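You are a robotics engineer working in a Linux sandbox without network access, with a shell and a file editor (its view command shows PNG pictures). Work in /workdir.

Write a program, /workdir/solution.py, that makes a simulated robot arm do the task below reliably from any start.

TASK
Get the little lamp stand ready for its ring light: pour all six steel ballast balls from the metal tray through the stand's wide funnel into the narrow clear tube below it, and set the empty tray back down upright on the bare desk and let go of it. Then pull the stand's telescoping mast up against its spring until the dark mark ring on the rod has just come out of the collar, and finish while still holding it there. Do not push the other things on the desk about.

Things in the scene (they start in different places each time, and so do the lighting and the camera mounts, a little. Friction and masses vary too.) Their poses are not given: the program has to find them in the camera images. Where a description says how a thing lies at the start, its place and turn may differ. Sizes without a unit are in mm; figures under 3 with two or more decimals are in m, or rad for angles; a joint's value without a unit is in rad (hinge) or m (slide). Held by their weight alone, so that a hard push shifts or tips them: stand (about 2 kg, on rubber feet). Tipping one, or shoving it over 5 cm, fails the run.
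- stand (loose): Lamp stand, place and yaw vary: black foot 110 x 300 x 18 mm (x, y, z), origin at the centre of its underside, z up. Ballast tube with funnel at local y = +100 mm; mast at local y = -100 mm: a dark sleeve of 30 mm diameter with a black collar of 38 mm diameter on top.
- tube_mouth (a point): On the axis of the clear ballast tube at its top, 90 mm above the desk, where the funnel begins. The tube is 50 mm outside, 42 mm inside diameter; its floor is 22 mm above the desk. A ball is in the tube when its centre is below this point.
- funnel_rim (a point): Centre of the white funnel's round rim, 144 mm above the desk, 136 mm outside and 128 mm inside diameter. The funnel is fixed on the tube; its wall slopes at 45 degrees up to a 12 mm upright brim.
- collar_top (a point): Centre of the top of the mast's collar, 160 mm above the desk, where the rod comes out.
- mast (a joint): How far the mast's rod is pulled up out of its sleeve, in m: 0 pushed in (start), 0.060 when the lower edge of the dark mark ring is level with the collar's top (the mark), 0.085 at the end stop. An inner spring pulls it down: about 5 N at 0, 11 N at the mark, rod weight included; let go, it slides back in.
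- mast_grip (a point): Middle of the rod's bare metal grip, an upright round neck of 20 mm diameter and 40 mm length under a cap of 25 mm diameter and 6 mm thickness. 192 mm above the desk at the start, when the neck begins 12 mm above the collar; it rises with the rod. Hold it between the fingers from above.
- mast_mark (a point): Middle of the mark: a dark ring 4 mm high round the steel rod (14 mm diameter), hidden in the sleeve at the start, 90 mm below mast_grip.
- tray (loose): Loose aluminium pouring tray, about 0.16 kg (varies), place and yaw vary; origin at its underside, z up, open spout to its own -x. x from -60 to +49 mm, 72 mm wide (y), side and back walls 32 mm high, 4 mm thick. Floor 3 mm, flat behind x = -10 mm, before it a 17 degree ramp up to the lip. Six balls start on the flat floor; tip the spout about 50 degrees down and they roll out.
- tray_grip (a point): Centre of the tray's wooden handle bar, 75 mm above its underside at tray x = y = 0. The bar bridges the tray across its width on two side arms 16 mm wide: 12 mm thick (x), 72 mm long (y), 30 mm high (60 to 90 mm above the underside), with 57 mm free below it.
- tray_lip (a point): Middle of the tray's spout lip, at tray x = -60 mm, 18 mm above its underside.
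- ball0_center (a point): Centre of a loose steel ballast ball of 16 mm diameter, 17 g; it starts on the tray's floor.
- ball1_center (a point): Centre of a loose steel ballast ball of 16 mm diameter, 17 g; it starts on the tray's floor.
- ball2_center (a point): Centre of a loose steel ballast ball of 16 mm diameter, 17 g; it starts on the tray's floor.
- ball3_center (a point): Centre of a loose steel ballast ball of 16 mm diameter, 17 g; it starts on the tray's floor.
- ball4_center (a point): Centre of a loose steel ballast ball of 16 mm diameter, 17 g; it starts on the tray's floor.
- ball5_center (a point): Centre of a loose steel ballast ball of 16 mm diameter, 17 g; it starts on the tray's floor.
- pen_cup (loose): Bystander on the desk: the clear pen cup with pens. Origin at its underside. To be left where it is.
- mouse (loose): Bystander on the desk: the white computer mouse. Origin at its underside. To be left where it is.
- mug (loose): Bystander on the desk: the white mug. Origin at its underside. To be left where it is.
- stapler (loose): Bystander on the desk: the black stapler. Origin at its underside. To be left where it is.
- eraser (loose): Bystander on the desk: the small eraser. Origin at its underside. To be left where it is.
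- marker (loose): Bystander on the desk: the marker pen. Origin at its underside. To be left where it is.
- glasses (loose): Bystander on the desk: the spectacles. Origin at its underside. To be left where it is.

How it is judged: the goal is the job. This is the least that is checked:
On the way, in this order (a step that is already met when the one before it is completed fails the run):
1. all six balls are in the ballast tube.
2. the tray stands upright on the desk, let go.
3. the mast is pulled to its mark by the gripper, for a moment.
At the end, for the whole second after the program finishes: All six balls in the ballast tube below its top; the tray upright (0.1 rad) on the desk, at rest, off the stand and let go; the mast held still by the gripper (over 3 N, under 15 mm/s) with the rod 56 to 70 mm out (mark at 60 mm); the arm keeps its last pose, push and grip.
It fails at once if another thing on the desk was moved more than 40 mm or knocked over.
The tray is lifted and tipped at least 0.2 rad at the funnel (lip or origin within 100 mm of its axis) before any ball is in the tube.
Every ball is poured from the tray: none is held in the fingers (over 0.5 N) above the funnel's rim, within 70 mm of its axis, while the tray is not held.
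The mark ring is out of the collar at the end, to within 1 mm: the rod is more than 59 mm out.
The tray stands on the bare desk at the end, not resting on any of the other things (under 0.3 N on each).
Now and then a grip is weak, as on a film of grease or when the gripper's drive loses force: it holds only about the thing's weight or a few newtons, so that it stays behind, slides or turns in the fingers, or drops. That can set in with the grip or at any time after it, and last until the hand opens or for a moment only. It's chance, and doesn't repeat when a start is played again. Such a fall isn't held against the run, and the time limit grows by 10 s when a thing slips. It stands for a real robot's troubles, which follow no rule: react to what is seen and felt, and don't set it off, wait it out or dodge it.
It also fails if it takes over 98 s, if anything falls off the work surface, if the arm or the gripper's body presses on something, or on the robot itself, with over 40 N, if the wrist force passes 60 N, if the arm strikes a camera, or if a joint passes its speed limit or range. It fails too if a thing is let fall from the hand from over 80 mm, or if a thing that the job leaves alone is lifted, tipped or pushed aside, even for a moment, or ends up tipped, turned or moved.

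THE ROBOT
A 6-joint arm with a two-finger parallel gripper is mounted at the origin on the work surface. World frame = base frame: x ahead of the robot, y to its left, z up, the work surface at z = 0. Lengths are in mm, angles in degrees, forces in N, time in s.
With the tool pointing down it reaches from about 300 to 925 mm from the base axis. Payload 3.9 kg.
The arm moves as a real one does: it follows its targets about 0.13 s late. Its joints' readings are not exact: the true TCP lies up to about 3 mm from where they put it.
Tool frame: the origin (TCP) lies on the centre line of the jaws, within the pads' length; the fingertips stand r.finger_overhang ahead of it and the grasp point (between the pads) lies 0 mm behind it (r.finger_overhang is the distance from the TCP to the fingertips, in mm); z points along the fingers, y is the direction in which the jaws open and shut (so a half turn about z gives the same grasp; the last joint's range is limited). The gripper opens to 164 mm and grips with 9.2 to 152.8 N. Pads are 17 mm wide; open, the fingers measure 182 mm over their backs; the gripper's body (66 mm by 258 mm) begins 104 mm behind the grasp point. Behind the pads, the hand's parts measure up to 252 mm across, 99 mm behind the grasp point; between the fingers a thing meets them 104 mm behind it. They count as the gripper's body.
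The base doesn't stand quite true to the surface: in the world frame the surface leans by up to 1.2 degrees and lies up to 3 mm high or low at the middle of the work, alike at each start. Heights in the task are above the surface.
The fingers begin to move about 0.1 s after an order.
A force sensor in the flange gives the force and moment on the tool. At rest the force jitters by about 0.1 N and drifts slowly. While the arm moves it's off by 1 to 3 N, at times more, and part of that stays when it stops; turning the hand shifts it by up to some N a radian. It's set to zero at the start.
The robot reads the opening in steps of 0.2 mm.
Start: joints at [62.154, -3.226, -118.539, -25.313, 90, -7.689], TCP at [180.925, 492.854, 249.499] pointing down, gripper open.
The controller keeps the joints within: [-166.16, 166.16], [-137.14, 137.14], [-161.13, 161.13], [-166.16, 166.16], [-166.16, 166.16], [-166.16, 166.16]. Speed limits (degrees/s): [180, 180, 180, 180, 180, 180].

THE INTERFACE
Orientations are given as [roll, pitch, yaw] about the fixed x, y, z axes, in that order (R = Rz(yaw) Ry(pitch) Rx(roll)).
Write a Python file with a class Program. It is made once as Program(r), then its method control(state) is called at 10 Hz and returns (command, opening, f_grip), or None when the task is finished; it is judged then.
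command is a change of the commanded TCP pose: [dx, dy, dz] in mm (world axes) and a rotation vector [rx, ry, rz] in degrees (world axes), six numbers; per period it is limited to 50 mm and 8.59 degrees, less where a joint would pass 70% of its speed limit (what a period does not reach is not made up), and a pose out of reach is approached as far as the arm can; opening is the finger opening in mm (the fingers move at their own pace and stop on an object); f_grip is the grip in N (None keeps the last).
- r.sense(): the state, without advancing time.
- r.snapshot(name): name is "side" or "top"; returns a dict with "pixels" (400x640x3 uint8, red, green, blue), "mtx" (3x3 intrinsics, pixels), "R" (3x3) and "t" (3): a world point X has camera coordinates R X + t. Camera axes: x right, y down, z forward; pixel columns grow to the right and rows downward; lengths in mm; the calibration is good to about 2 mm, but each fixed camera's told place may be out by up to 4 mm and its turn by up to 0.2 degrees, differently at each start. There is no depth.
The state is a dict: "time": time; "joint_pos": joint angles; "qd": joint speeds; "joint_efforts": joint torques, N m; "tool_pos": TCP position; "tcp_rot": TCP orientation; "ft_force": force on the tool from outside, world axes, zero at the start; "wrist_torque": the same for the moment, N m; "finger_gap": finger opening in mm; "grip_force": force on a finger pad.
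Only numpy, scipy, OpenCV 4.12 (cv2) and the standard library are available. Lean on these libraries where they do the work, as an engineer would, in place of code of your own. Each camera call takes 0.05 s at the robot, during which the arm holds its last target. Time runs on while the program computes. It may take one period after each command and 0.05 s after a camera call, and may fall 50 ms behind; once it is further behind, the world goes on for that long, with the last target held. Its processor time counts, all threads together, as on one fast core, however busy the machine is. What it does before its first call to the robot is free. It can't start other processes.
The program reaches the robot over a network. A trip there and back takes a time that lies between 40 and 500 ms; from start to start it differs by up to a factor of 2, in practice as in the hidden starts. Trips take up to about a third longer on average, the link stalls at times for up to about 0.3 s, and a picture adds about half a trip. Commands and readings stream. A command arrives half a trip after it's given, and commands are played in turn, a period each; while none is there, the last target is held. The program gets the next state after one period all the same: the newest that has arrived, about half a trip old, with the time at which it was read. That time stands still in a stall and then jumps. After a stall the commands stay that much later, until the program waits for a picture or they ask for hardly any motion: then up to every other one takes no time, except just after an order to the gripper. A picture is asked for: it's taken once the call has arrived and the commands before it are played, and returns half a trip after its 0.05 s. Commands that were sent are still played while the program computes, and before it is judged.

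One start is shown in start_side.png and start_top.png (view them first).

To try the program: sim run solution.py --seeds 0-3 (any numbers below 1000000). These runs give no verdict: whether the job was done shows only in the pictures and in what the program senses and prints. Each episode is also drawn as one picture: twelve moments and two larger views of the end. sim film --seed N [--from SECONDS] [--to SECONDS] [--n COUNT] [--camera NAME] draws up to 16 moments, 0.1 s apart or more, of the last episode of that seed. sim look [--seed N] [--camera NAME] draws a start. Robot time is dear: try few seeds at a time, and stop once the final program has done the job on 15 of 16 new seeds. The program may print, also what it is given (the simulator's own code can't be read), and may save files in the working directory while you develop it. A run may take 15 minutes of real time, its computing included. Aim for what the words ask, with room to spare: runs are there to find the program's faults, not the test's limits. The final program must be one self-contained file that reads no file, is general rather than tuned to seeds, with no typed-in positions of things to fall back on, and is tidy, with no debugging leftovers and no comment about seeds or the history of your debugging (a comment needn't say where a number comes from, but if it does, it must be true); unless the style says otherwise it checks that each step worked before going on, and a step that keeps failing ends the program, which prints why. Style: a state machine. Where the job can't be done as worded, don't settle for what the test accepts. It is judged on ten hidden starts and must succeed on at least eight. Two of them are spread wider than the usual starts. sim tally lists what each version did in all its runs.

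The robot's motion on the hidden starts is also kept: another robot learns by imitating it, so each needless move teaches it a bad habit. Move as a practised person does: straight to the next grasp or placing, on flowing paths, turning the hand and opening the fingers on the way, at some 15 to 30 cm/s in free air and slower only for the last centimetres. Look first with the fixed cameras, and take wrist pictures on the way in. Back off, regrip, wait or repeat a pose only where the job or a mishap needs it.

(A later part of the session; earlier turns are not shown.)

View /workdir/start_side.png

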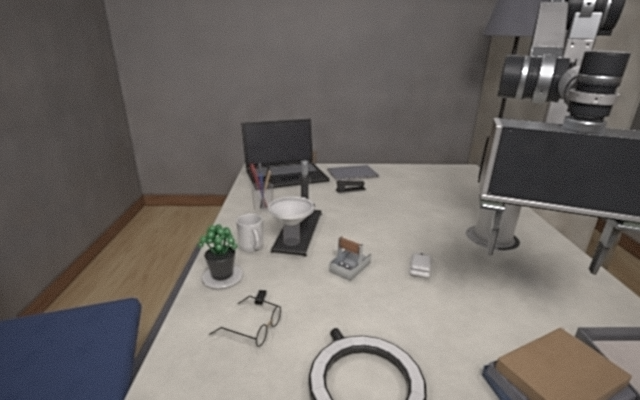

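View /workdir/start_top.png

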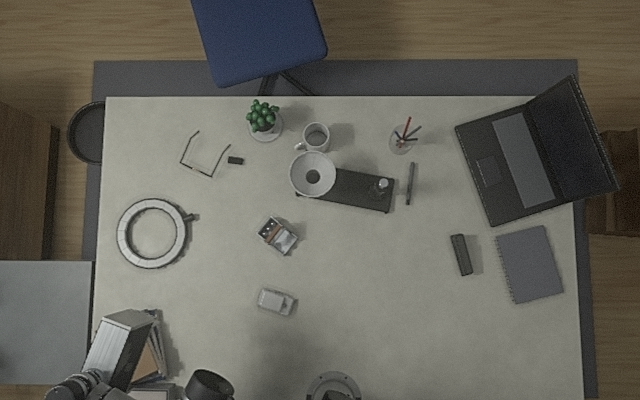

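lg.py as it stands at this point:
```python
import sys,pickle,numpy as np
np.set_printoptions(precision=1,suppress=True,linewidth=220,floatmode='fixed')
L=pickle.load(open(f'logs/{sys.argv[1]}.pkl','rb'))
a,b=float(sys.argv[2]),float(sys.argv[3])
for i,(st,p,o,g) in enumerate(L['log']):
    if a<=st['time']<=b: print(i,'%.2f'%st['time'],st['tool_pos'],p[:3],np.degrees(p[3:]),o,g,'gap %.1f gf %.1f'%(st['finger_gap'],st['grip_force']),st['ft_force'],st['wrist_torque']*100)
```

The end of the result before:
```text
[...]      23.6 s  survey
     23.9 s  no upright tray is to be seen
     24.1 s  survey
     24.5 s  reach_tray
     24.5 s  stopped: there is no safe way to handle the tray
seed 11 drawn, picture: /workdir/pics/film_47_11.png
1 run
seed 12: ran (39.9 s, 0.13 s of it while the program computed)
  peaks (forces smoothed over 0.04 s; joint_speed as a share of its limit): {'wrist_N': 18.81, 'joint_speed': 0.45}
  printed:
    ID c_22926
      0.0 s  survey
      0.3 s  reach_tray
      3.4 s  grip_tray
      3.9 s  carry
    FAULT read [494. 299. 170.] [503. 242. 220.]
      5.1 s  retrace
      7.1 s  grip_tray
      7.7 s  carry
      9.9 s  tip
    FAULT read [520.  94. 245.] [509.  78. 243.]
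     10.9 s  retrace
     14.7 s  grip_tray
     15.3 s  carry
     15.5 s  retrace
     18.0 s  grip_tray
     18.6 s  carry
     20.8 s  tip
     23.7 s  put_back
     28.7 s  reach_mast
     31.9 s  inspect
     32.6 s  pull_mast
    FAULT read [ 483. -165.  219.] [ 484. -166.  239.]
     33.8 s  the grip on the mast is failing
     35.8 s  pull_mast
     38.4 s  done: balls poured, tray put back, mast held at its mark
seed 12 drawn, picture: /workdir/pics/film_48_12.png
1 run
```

```bash
cd /workdir; python3 lg.py c_22926 12.5 18.7 | cut -c1-150; python3 lg.py c_22926 25.8 29 | cut -c1-150; python3 lg.py c_20764 3 6.2 | cut -c1-150; sim film --seed 11 --from 19.3 --to 21 --n 12 --camera side
```

View /workdir/pics/film_47_11.png

```text
119 12.59 [494.4 309.8 143.4] [489.9 324.0  86.2] [-64.6  -0.0] 0.0 10.0 gap 11.9 gf 10.0 [ 1.4  4.4 -1.6] [3.9 7.7 6.0]
120 12.69 [492.7 318.1 122.4] [489.8 324.1  79.6] [-64.6  -0.0] 0.0 10.0 gap 11.9 gf 10.0 [ 1.5  3.4 -2.7] [2.1 6.6 5.5]
121 12.79 [491.6 322.3 104.8] [489.8 324.1  75.9] [-64.6  -0.0] 0.0 10.0 gap 11.9 gf 10.0 [ 1.3  2.6 -2.4] [-3.6  7.0  5.4]
122 12.88 [491.2 323.8  93.9] [489.8 324.1  74.3] [-64.6  -0.0] 0.0 10.0 gap 11.9 gf 10.0 [ 1.8  2.7 -2.0] [-7.7  4.3  7.1]
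123 12.99 [490.9 324.4  83.8] [489.8 324.1  73.8] [-64.6  -0.0] 0.0 10.0 gap 11.9 gf 10.0 [ 2.2  2.3 -2.7] [-11.5   2.4   7.1]
124 13.09 [490.6 324.5  78.9] [489.8 324.1  73.7] [-64.6  -0.0] 0.0 10.0 gap 11.9 gf 10.0 [ 1.7  2.0 -1.9] [-11.7   4.2   7.0]
125 13.19 [490.5 324.5  76.3] [489.8 324.1  73.7] [-64.6  -0.0] 0.0 10.0 gap 11.9 gf 10.0 [ 2.2  2.0 -1.7] [-11.4   3.8   8.0]
126 13.29 [490.4 324.5  75.2] [489.8 324.1  73.7] [-64.6  -0.0] 0.0 10.0 gap 11.9 gf 10.0 [ 1.8  2.4 -1.9] [-12.4   2.1   7.7]
127 13.39 [490.2 324.6  74.7] [489.8 324.1  73.7] [-64.6  -0.0] 0.0 10.0 gap 11.9 gf 10.0 [ 1.7  2.1 -1.5] [-11.7   5.1   7.5]
128 13.49 [490.2 324.6  74.6] [489.8 324.1  73.7] [-64.6  -0.0] 0.0 10.0 gap 11.9 gf 10.0 [ 1.6  2.2 -0.9] [-14.7   3.2   6.3]
129 13.59 [490.2 324.6  74.5] [489.8 324.1  73.7] [-64.6  -0.0] 0.0 10.0 gap 11.9 gf 10.0 [ 1.4  2.4 -0.3] [-14.0   3.7   6.8]
130 13.69 [490.2 324.6  74.5] [489.8 324.1  73.7] [-64.6  -0.0] 0.0 10.0 gap 11.9 gf 10.0 [1.4 1.9 0.5] [-13.6   3.5   6.2]
131 13.79 [490.2 324.6  74.4] [489.8 324.1  73.7] [-64.6  -0.0] 0.0 10.0 gap 11.9 gf 10.0 [1.3 2.1 0.6] [-14.0   3.7   7.9]
132 13.89 [490.1 324.6  74.4] [489.8 324.1  73.7] [-64.6  -0.0] 0.0 10.0 gap 11.9 gf 10.0 [1.0 2.2 1.6] [-11.7   5.8   7.5]
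133 13.99 [490.1 324.6  74.4] [489.8 324.1  73.7] [-64.6  -0.0] 0.0 10.0 gap 11.9 gf 10.0 [1.3 2.1 1.7] [-12.4   5.5   7.1]
134 14.09 [490.1 324.6  74.4] [489.8 324.1  73.7] [-64.6  -0.0] 0.0 10.0 gap 11.9 gf 10.0 [1.0 2.3 2.0] [-11.9   7.0   7.1]
135 14.19 [490.1 324.6  74.4] [489.8 324.1  72.7] [-64.6  -0.0] 0.0 10.0 gap 11.9 gf 10.0 [1.2 2.1 2.3] [-11.4   6.7   8.6]
136 14.29 [490.1 324.6  74.4] [489.8 324.1  72.7] [-64.6  -0.0] 56.0 10.0 gap 11.9 gf 10.0 [1.2 2.3 2.8] [-10.8  10.1   8.0]
137 14.39 [490.1 324.6  74.3] [489.8 324.1  72.7] [-64.6  -0.0] 56.0 10.0 gap 11.9 gf 10.0 [0.6 1.9 4.5] [-20.2  20.2   7.8]
138 14.49 [490.6 324.8  74.3] [489.8 324.1  72.7] [-64.6  -0.0] 56.0 10.0 gap 11.9 gf 10.0 [-0.2  0.7  9.5] [-38.4  39.8   5.4]
139 14.59 [490.0 324.6  73.4] [489.8 324.1  72.7] [-64.6  -0.0] 56.0 10.0 gap 18.0 gf 0.0 [ 1.8  2.0 -0.0] [-12.6   6.6   7.2]
140 14.69 [489.9 324.5  73.1] [489.8 324.1  72.7] [-64.6  -0.0] 0.0 45.0 gap 31.7 gf 0.0 [2.2 2.1 0.4] [-12.8   6.0   8.0]
141 14.79 [489.8 324.5  73.0] [489.8 324.1  72.7] [-64.6  -0.0] 0.0 45.0 gap 46.4 gf 0.0 [2.3 2.1 0.5] [-12.3   5.2   7.3]
142 14.89 [489.8 324.5  73.1] [489.8 324.1  72.7] [-64.6  -0.0] 0.0 45.0 gap 54.7 gf 0.0 [2.0 2.3 0.5] [-12.0   4.7   7.9]
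143 14.99 [489.8 324.4  73.0] [489.8 324.1  72.7] [-64.6  -0.0] 0.0 45.0 gap 49.9 gf 0.0 [2.3 2.2 0.5] [-11.7   3.5   7.8]
144 15.09 [489.8 324.4  73.0] [489.8 324.1  72.7] [-64.6  -0.0] 0.0 45.0 gap 36.2 gf 0.0 [2.1 2.0 0.5] [-10.9   3.8   7.5]
145 15.19 [489.9 324.5  73.1] [489.8 324.1  72.7] [-64.6  -0.0] 0.0 45.0 gap 21.5 gf 0.0 [2.3 2.2 0.3] [-11.7   4.6   6.4]
146 15.29 [489.8 324.5  73.0] [489.8 324.1  72.8] [-64.6  -0.0] 0.0 45.0 gap 11.7 gf 45.0 [2.4 1.9 1.4] [-5.8 -7.9  5.8]
147 15.39 [489.9 324.4  73.0] [489.8 324.1  73.8] [-64.6  -0.0] 0.0 45.0 gap 11.7 gf 45.0 [2.2 2.1 2.0] [-10.3   2.0   5.8]
148 15.49 [489.9 324.5  73.1] [489.8 324.1  73.8] [-64.6  -0.0] 0.0 10.0 gap 11.9 gf 17.9 [2.1 1.8 0.9] [-11.1   2.1   6.3]
149 15.59 [489.8 324.5  73.0] [489.8 324.1  73.8] [-64.6  -0.0] 0.0 10.0 gap 11.9 gf 12.8 [2.3 2.2 0.4] [-5.9 -8.9  6.3]
150 15.69 [489.5 324.3  73.1] [489.8 324.1  73.8] [-64.6  -0.0] 0.0 10.0 gap 11.9 gf 10.0 [ 2.1  2.2 -0.4] [-7.6 -7.1  6.8]
151 15.79 [489.2 324.2  73.2] [489.8 324.1  73.8] [-64.6  -0.0] 0.0 10.0 gap 11.9 gf 10.0 [ 2.0  2.2 -1.7] [-11.6   5.5   7.0]
152 15.89 [489.3 324.2  73.4] [489.8 324.1  73.7] [-64.6  -0.0] 0.0 10.0 gap 11.9 gf 10.0 [ 1.5  1.8 -2.1] [-12.0   6.5   6.9]
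153 15.99 [489.5 324.3  73.7] [489.8 324.1  73.7] [-64.6  -0.0] 0.0 10.0 gap 11.9 gf 10.0 [ 1.5  1.9 -2.0] [-11.7   4.1   7.0]
154 16.09 [489.7 324.4  73.9] [489.8 324.1  73.7] [-64.6  -0.0] 0.0 10.0 gap 11.9 gf 10.0 [ 1.6  2.2 -1.8] [-10.3   2.9   7.7]
155 16.19 [489.8 324.4  74.0] [489.8 324.1  73.7] [-64.6  -0.0] 0.0 10.0 gap 11.9 gf 10.0 [ 1.7  1.8 -1.7] [-10.5   3.4   7.2]
156 16.29 [489.9 324.4  74.1] [489.8 324.1  73.7] [-64.6  -0.0] 0.0 10.0 gap 11.9 gf 10.0 [ 1.5  1.8 -1.8] [-10.1   4.7   6.4]
157 16.39 [489.8 324.5  74.1] [489.8 324.1  73.7] [-64.6  -0.0] 0.0 10.0 gap 11.9 gf 10.0 [ 1.6  1.7 -1.7] [-11.1   5.1   7.6]
158 16.49 [489.9 324.5  74.2] [489.8 324.1  73.7] [-64.6  -0.0] 0.0 10.0 gap 11.9 gf 10.0 [ 1.8  2.1 -1.6] [-10.2   4.4   5.9]
159 16.59 [489.9 324.5  74.2] [489.8 324.1  73.7] [-64.6  -0.0] 0.0 10.0 gap 11.9 gf 10.0 [ 1.8  1.9 -1.6] [-10.8   5.3   6.3]
160 16.69 [489.9 324.5  74.2] [489.8 324.1  73.7] [-64.6  -0.0] 0.0 10.0 gap 11.9 gf 10.0 [ 1.8  1.8 -1.5] [-10.8   4.4   6.5]
161 16.79 [489.9 324.5  74.2] [489.8 324.1  73.7] [-64.6  -0.0] 0.0 10.0 gap 11.9 gf 10.0 [ 1.6  1.8 -1.5] [-9.1  5.1  6.8]
162 16.89 [489.9 324.5  74.2] [489.8 324.1  73.7] [-64.6  -0.0] 0.0 10.0 gap 11.9 gf 10.0 [ 1.8  1.9 -1.5] [-10.3   3.4   7.0]
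163 16.99 [489.9 324.5  74.2] [489.8 324.1  73.7] [-64.6  -0.0] 0.0 10.0 gap 11.9 gf 10.0 [ 1.6  1.9 -1.6] [-10.6   3.5   6.3]
164 17.09 [489.9 324.5  74.2] [489.8 324.1  72.7] [-64.6  -0.0] 0.0 10.0 gap 11.9 gf 10.0 [ 1.9  1.9 -1.7] [-10.4   4.5   7.1]
165 17.19 [489.9 324.5  74.2] [489.8 324.2  71.7] [-64.6  -0.0] 0.0 10.0 gap 11.9 gf 10.0 [ 2.0  1.9 -1.8] [-9.8  4.0  5.5]
166 17.29 [489.9 324.5  74.2] [489.7 324.2  70.7] [-64.6  -0.0] 0.0 10.0 gap 11.9 gf 10.0 [ 1.7  1.6 -2.1] [-10.9   5.4   5.5]
167 17.39 [490.5 324.7  74.5] [489.7 324.2  69.7] [-64.6  -0.0] 0.0 10.0 gap 11.9 gf 10.0 [ 1.8  1.9 -1.3] [-11.5   3.5   6.6]
168 17.49 [490.8 324.9  73.9] [489.7 324.2  68.7] [-64.6  -0.0] 0.0 10.0 gap 11.9 gf 10.0 [ 1.4  1.5 -1.5] [-10.6   6.0   6.0]
169 17.59 [491.1 325.1  73.0] [489.7 324.2  68.7] [-64.6  -0.0] 56.0 10.0 gap 11.9 gf 10.0 [2.3 2.1 3.0] [-16.1  10.6   6.6]
170 17.69 [491.9 325.5  72.9] [489.7 324.2  68.7] [-64.6  -0.0] 56.0 10.0 gap 11.9 gf 10.0 [-1.0 -0.1 14.3] [-52.4  89.4   4.3]
171 17.79 [492.7 325.9  72.9] [489.7 324.2  68.7] [-64.6  -0.0] 56.0 10.0 gap 11.9 gf 10.0 [-1.9  0.2 18.8] [-64.1 103.6   7.1]
172 17.89 [491.6 325.3  71.1] [489.7 324.2  68.7] [-64.6  -0.0] 56.0 10.0 gap 18.0 gf 0.0 [ 1.4  1.3 -0.1] [-12.2  10.7   5.4]
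173 17.99 [490.8 324.9  70.1] [489.7 324.2  68.7] [-64.6  -0.0] 0.0 45.0 gap 31.7 gf 0.0 [2.0 1.9 0.8] [-12.4   5.7   5.9]
174 18.09 [490.5 324.7  69.7] [489.7 324.2  68.7] [-64.6  -0.0] 0.0 45.0 gap 46.4 gf 0.0 [1.8 2.1 0.3] [-13.1   4.9   7.8]
175 18.19 [490.3 324.7  69.5] [489.7 324.2  68.7] [-64.6  -0.0] 0.0 45.0 gap 54.7 gf 0.0 [1.9 1.9 0.2] [-12.5   4.4   8.0]
176 18.29 [490.1 324.6  69.4] [489.7 324.2  68.7] [-64.6  -0.0] 0.0 45.0 gap 49.9 gf 0.0 [1.9 2.2 0.1] [-11.7   3.6   8.0]
177 18.39 [490.0 324.6  69.3] [489.7 324.2  68.7] [-64.6  -0.0] 0.0 45.0 gap 36.2 gf 0.0 [1.9 2.0 0.4] [-11.9   3.8   7.5]
178 18.49 [490.0 324.5  69.3] [489.7 324.2  68.7] [-64.6  -0.0] 0.0 45.0 gap 21.5 gf 0.0 [1.7 2.0 0.7] [-12.2   2.7   7.6]
179 18.59 [490.0 324.5  69.2] [489.7 324.2  68.8] [-64.6  -0.0] 0.0 45.0 gap 11.7 gf 45.0 [1.8 2.3 1.4] [-10.2  -0.8   6.1]
180 18.69 [490.0 324.5  69.2] [489.7 324.2  69.8] [-64.6  -0.0] 0.0 45.0 gap 11.7 gf 45.0 [1.6 2.0 1.1] [-10.5   1.7   4.7]
249 25.82 [494.6 303.3 162.6] [490.1 324.0 102.2] [-64.6  -0.0] 0.0 10.0 gap 11.7 gf 45.0 [ 1.1  3.0 -1.7] [6.8 6.0 4.5]
250 25.92 [492.5 315.0 143.3] [490.0 324.1  89.8] [-64.6  -0.0] 0.0 10.0 gap 11.7 gf 45.0 [ 1.5  4.1 -1.4] [7.8 4.9 5.6]
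251 26.02 [491.2 321.2 124.6] [489.9 324.1  81.7] [-64.6  -0.0] 0.0 10.0 gap 11.9 gf 10.0 [ 1.7  3.0 -2.3] [2.9 7.5 5.4]
252 26.12 [490.5 323.6 108.0] [489.8 324.1  77.0] [-64.6  -0.0] 0.0 10.0 gap 11.9 gf 10.0 [ 2.8  1.7 -2.9] [-5.2  5.3  4.8]
253 26.22 [490.2 324.1  94.6] [489.8 324.1  74.7] [-64.6  -0.0] 0.0 10.0 gap 11.9 gf 10.0 [ 1.8  1.7 -2.3] [-7.7  3.3  4.9]
254 26.32 [490.0 324.2  85.2] [489.8 324.1  73.9] [-64.6  -0.0] 0.0 10.0 gap 11.9 gf 10.0 [ 1.9  2.4 -2.4] [-12.1   5.7   6.1]
255 26.42 [490.0 324.4  79.4] [489.8 324.1  73.7] [-64.6  -0.0] 0.0 10.0 gap 11.9 gf 10.0 [ 1.8  2.1 -2.6] [-10.7   6.5   6.4]
256 26.52 [490.0 324.6  76.4] [489.8 324.1  73.7] [-64.6  -0.0] 0.0 10.0 gap 11.9 gf 10.0 [ 2.0  2.2 -2.2] [-10.2   3.7   8.0]
257 26.62 [490.1 324.6  75.0] [489.8 324.1  73.7] [-64.6  -0.0] 0.0 10.0 gap 11.9 gf 10.0 [ 1.8  1.9 -1.1] [-11.5   1.0   6.5]
258 26.72 [490.1 324.6  74.6] [489.8 324.1  73.7] [-64.6  -0.0] 0.0 10.0 gap 11.9 gf 10.0 [ 1.6  2.1 -0.9] [-11.0   1.8   6.7]
259 26.82 [490.0 324.6  74.4] [489.8 324.1  73.7] [-64.6  -0.0] 0.0 10.0 gap 11.9 gf 10.0 [ 1.7  2.0 -1.5] [-10.2   2.3   7.0]
260 26.92 [490.0 324.6  74.4] [489.8 324.1  73.7] [-64.6  -0.0] 0.0 10.0 gap 11.9 gf 10.0 [ 1.8  2.0 -1.3] [-10.9   2.0   7.1]
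261 27.02 [490.0 324.6  74.3] [489.8 324.1  73.7] [-64.6  -0.0] 0.0 10.0 gap 11.9 gf 10.0 [ 1.7  2.1 -1.3] [-12.0   3.3   8.2]
262 27.12 [490.0 324.5  74.3] [489.8 324.1  73.7] [-64.6  -0.0] 0.0 10.0 gap 11.9 gf 10.0 [ 1.7  2.2 -1.5] [-12.5   1.9   7.9]
263 27.22 [490.0 324.5  74.3] [489.8 324.1  73.7] [-64.6  -0.0] 0.0 10.0 gap 11.9 gf 10.0 [ 1.5  2.3 -1.6] [-10.6   2.7   8.2]
264 27.32 [490.0 324.6  74.3] [489.8 324.1  73.7] [-64.6  -0.0] 0.0 10.0 gap 11.9 gf 10.0 [ 1.9  2.2 -1.6] [-11.8   3.1   7.7]
265 27.42 [490.0 324.5  74.2] [489.8 324.1  73.7] [-64.6  -0.0] 0.0 10.0 gap 11.9 gf 10.0 [ 1.7  2.2 -1.3] [-11.4   3.4   7.7]
266 27.52 [490.0 324.5  74.2] [489.8 324.1  73.7] [-64.6  -0.0] 0.0 10.0 gap 11.9 gf 10.0 [ 2.0  2.0 -1.6] [-11.1   4.1   8.2]
267 27.62 [490.0 324.5  74.2] [489.8 324.1  72.7] [-64.6  -0.0] 0.0 10.0 gap 11.9 gf 10.0 [ 1.7  2.1 -1.8] [-12.7   3.5   8.7]
268 27.72 [490.0 324.5  74.2] [489.8 324.2  71.7] [-64.6  -0.0] 0.0 10.0 gap 11.9 gf 10.0 [ 1.8  2.2 -1.6] [-12.3   4.0   7.7]
269 27.82 [490.0 324.6  74.2] [489.7 324.2  70.7] [-64.6  -0.0] 0.0 10.0 gap 11.9 gf 10.0 [ 1.9  2.2 -1.3] [-11.5   2.5   8.5]
270 27.92 [490.0 324.5  73.5] [489.7 324.2  69.7] [-64.6  -0.0] 0.0 10.0 gap 11.9 gf 10.0 [ 1.7  2.0 -1.3] [-11.1   3.1   7.4]
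271 28.02 [489.9 324.5  72.5] [489.7 324.2  68.7] [-64.6  -0.0] 0.0 10.0 gap 11.9 gf 10.0 [ 2.1  1.9 -1.4] [-11.4   4.9   7.1]
272 28.12 [489.9 324.5  71.5] [489.7 324.2  67.7] [-64.6  -0.0] 0.0 10.0 gap 11.9 gf 10.0 [ 1.9  1.6 -1.6] [-9.3  3.3  4.8]
273 28.22 [489.9 324.5  70.5] [489.7 324.2  66.7] [-64.6  -0.0] 0.0 10.0 gap 11.9 gf 10.0 [ 1.8  2.0 -1.1] [-9.9  1.4  7.0]
274 28.32 [490.0 324.5  69.5] [489.7 324.2  65.7] [-64.6  -0.0] 0.0 10.0 gap 11.9 gf 10.0 [ 2.3  1.8 -1.1] [-9.6  2.7  6.8]
275 28.42 [490.5 324.8  69.2] [489.7 324.2  65.7] [-64.6  -0.0] 56.0 10.0 gap 11.9 gf 10.0 [0.5 1.0 7.5] [-31.4  36.3   5.3]
276 28.52 [491.4 325.2  69.1] [489.7 324.2  65.7] [-64.6  -0.0] 56.0 10.0 gap 11.9 gf 10.0 [-1.0  0.4 14.8] [-51.9  76.2   5.6]
277 28.62 [492.1 325.6  69.1] [489.7 324.2  65.7] [-64.6  -0.0] 56.0 10.0 gap 11.9 gf 10.0 [-1.2 -0.2 19.8] [-66.6 103.0   6.6]
278 28.72 [490.6 324.9  67.1] [489.7 324.2  66.0] [-64.6  -0.0] 56.0 10.0 gap 20.0 gf 0.0 [ 1.7  1.8 -0.3] [-13.0  10.3   5.5]
279 28.82 [490.2 324.7  66.5] [489.7 324.2  69.3] [-64.6  -0.0] 56.0 10.0 gap 34.1 gf 0.0 [1.7 2.2 0.4] [-11.0   5.8   7.7]
280 28.92 [490.1 324.7  66.4] [489.8 324.1  79.7] [-64.6  -0.0] 56.0 10.0 gap 48.8 gf 0.0 [2.3 1.9 0.8] [-11.7   4.8   7.7]
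25 3.01 [412.7 270.5  76.5] [412.2 270.4  75.3] [11.0  0.0] 0.0 45.0 gap 46.0 gf 0.0 [ 1.4  1.7 -0.0] [-6.9  1.4  0.7]
26 3.12 [412.8 270.5  76.2] [412.2 270.4  75.3] [11.0  0.0] 0.0 45.0 gap 36.9 gf 0.0 [1.4 1.6 0.4] [-8.1  0.1  1.8]
27 3.21 [412.7 270.5  76.1] [412.2 270.4  75.3] [11.0  0.0] 0.0 45.0 gap 23.9 gf 0.0 [1.5 1.7 0.5] [-8.4 -1.2  0.8]
28 3.31 [412.7 270.5  76.0] [412.2 270.4  75.4] [11.0  0.0] 0.0 45.0 gap 11.7 gf 45.0 [1.9 1.1 0.8] [-11.7  -9.1   1.8]
29 3.42 [412.7 270.5  76.0] [412.2 270.4  76.4] [11.0  0.0] 0.0 45.0 gap 11.7 gf 45.0 [1.8 1.1 1.7] [-21.9  -4.2   0.9]
30 3.51 [412.6 270.6  76.0] [412.2 270.4  80.0] [11.0  0.0] 0.0 45.0 gap 11.7 gf 45.0 [1.8 0.9 1.8] [-20.1  -6.5   0.7]
31 3.62 [412.6 270.6  76.0] [412.3 270.3  88.4] [11.0  0.0] 0.0 45.0 gap 11.7 gf 45.0 [2.2 1.4 1.8] [-18.9 -10.2   1.2]
32 3.72 [411.7 270.3  76.2] [412.3 270.3  88.3] [11.0  0.0] 0.0 10.0 gap 13.9 gf 0.0 [ 1.7  1.3 -0.0] [-8.4  1.6  2.1]
33 3.82 [411.3 270.1  79.4] [412.3 270.3  87.3] [11.0  0.0] 0.0 10.0 gap 14.1 gf 0.0 [ 1.7  1.1 -0.9] [-4.4  1.7  2.3]
34 3.92 [412.1 270.5  85.7] [412.3 270.3  84.7] [11.0  0.0] 0.0 10.0 gap 14.1 gf 0.0 [1.6 1.3 1.1] [-2.9 -2.8  0.7]
35 4.01 [412.5 270.7  88.0] [412.2 270.4  81.1] [11.0  0.0] 0.0 10.0 gap 14.3 gf 0.0 [1.6 1.9 0.4] [-4.2 -1.3  2.1]
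36 4.12 [412.5 270.8  87.9] [412.2 270.4  77.5] [11.0  0.0] 0.0 10.0 gap 14.3 gf 0.0 [ 1.3  1.5 -0.6] [-7.2  5.1  2.7]
37 4.22 [414.3 271.6  87.5] [412.2 270.4  77.5] [11.0  0.0] 0.0 10.0 gap 11.9 gf 10.0 [-2.6 -0.1 20.1] [-61.9 114.4   4.6]
38 4.32 [415.7 272.1  85.6] [412.2 270.4  77.5] [11.0  0.0] 0.0 10.0 gap 11.9 gf 10.0 [ 0.3 -1.1 20.6] [-96.8  20.5   3.5]
39 4.42 [416.0 272.2  83.0] [412.2 270.4  77.5] [11.0  0.0] 0.0 10.0 gap 11.9 gf 10.0 [ 2.1 -1.9 20.2] [-80.4 -17.3   4.9]
40 4.51 [416.1 272.2  82.0] [412.2 270.4  77.5] [11.0  0.0] 56.0 10.0 gap 11.9 gf 10.0 [ 2.1 -2.1 20.6] [-82.1 -15.1   5.3]
41 4.61 [416.1 272.2  81.7] [412.2 270.4  77.5] [11.0  0.0] 56.0 10.0 gap 11.9 gf 10.0 [ 1.8 -1.8 20.5] [-86.8 -10.3   5.6]
42 4.72 [416.1 272.2  81.7] [412.2 270.4  77.5] [11.0  0.0] 56.0 10.0 gap 11.9 gf 10.0 [ 0.9 -2.5 21.6] [-96.1   9.6   5.2]
43 4.82 [413.6 271.3  79.3] [412.2 270.4  77.4] [11.0  0.0] 56.0 10.0 gap 21.0 gf 0.0 [ 0.9  1.5 -0.1] [-8.7  5.4  1.1]
44 4.92 [413.1 271.0  78.7] [412.2 270.4  77.1] [11.0  0.0] 56.0 10.0 gap 35.4 gf 0.0 [1.2 1.8 0.3] [-6.2  0.3  1.0]
45 5.01 [412.9 270.9  78.4] [412.2 270.4  76.5] [11.0  0.0] 56.0 10.0 gap 49.0 gf 0.0 [1.3 1.7 0.1] [-6.2  0.0  1.3]
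46 5.12 [412.6 270.8  78.1] [412.2 270.4  75.9] [11.0  0.0] 56.0 10.0 gap 55.3 gf 0.0 [1.2 1.7 0.2] [-7.6 -0.3  0.8]
47 5.22 [412.2 270.7  77.5] [412.2 270.4  75.4] [11.0  0.0] 56.0 10.0 gap 56.0 gf 0.0 [1.2 1.5 0.0] [-6.5  0.7  0.9]
48 5.31 [412.2 270.7  77.0] [412.2 270.4  75.3] [11.0  0.0] 56.0 10.0 gap 56.0 gf 0.0 [1.1 1.7 0.2] [-6.5 -1.4  1.0]
49 5.41 [412.2 270.7  76.4] [412.2 270.4  75.3] [11.0  0.0] 0.0 45.0 gap 56.0 gf 0.0 [1.3 2.2 0.2] [-7.1 -0.8  1.4]
50 5.51 [412.3 270.7  76.0] [412.2 270.4  75.3] [11.0  0.0] 0.0 45.0 gap 56.0 gf 0.0 [1.6 2.0 0.3] [-7.8 -1.3  1.1]
51 5.61 [412.4 270.7  75.9] [412.2 270.4  75.3] [11.0  0.0] 0.0 45.0 gap 56.0 gf 0.0 [1.3 1.8 0.5] [-7.6 -0.7  1.1]
52 5.72 [412.3 270.8  75.8] [412.2 270.4  75.3] [11.0  0.0] 0.0 45.0 gap 46.9 gf 0.0 [1.0 2.1 0.4] [-7.7 -0.0  0.6]
53 5.81 [412.4 270.8  75.9] [412.2 270.4  75.3] [11.0  0.0] 0.0 45.0 gap 33.9 gf 0.0 [1.1 1.9 0.6] [-6.7 -0.5 -0.6]
54 5.92 [412.4 270.8  75.9] [412.2 270.4  75.3] [11.0  0.0] 0.0 45.0 gap 17.8 gf 0.0 [1.3 1.9 0.5] [-7.9 -1.0  0.5]
55 6.01 [412.4 270.8  75.8] [412.2 270.4  75.4] [11.0  0.0] 0.0 45.0 gap 11.7 gf 45.0 [ 1.2  1.8 -0.6] [-0.3  2.9  0.9]
56 6.11 [412.4 270.8  75.8] [412.2 270.4  76.4] [11.0  0.0] 0.0 45.0 gap 11.7 gf 45.0 [ 1.2  1.8 -0.4] [-0.6  1.6  1.8]
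picture: /workdir/pics/part_1_11.png
```

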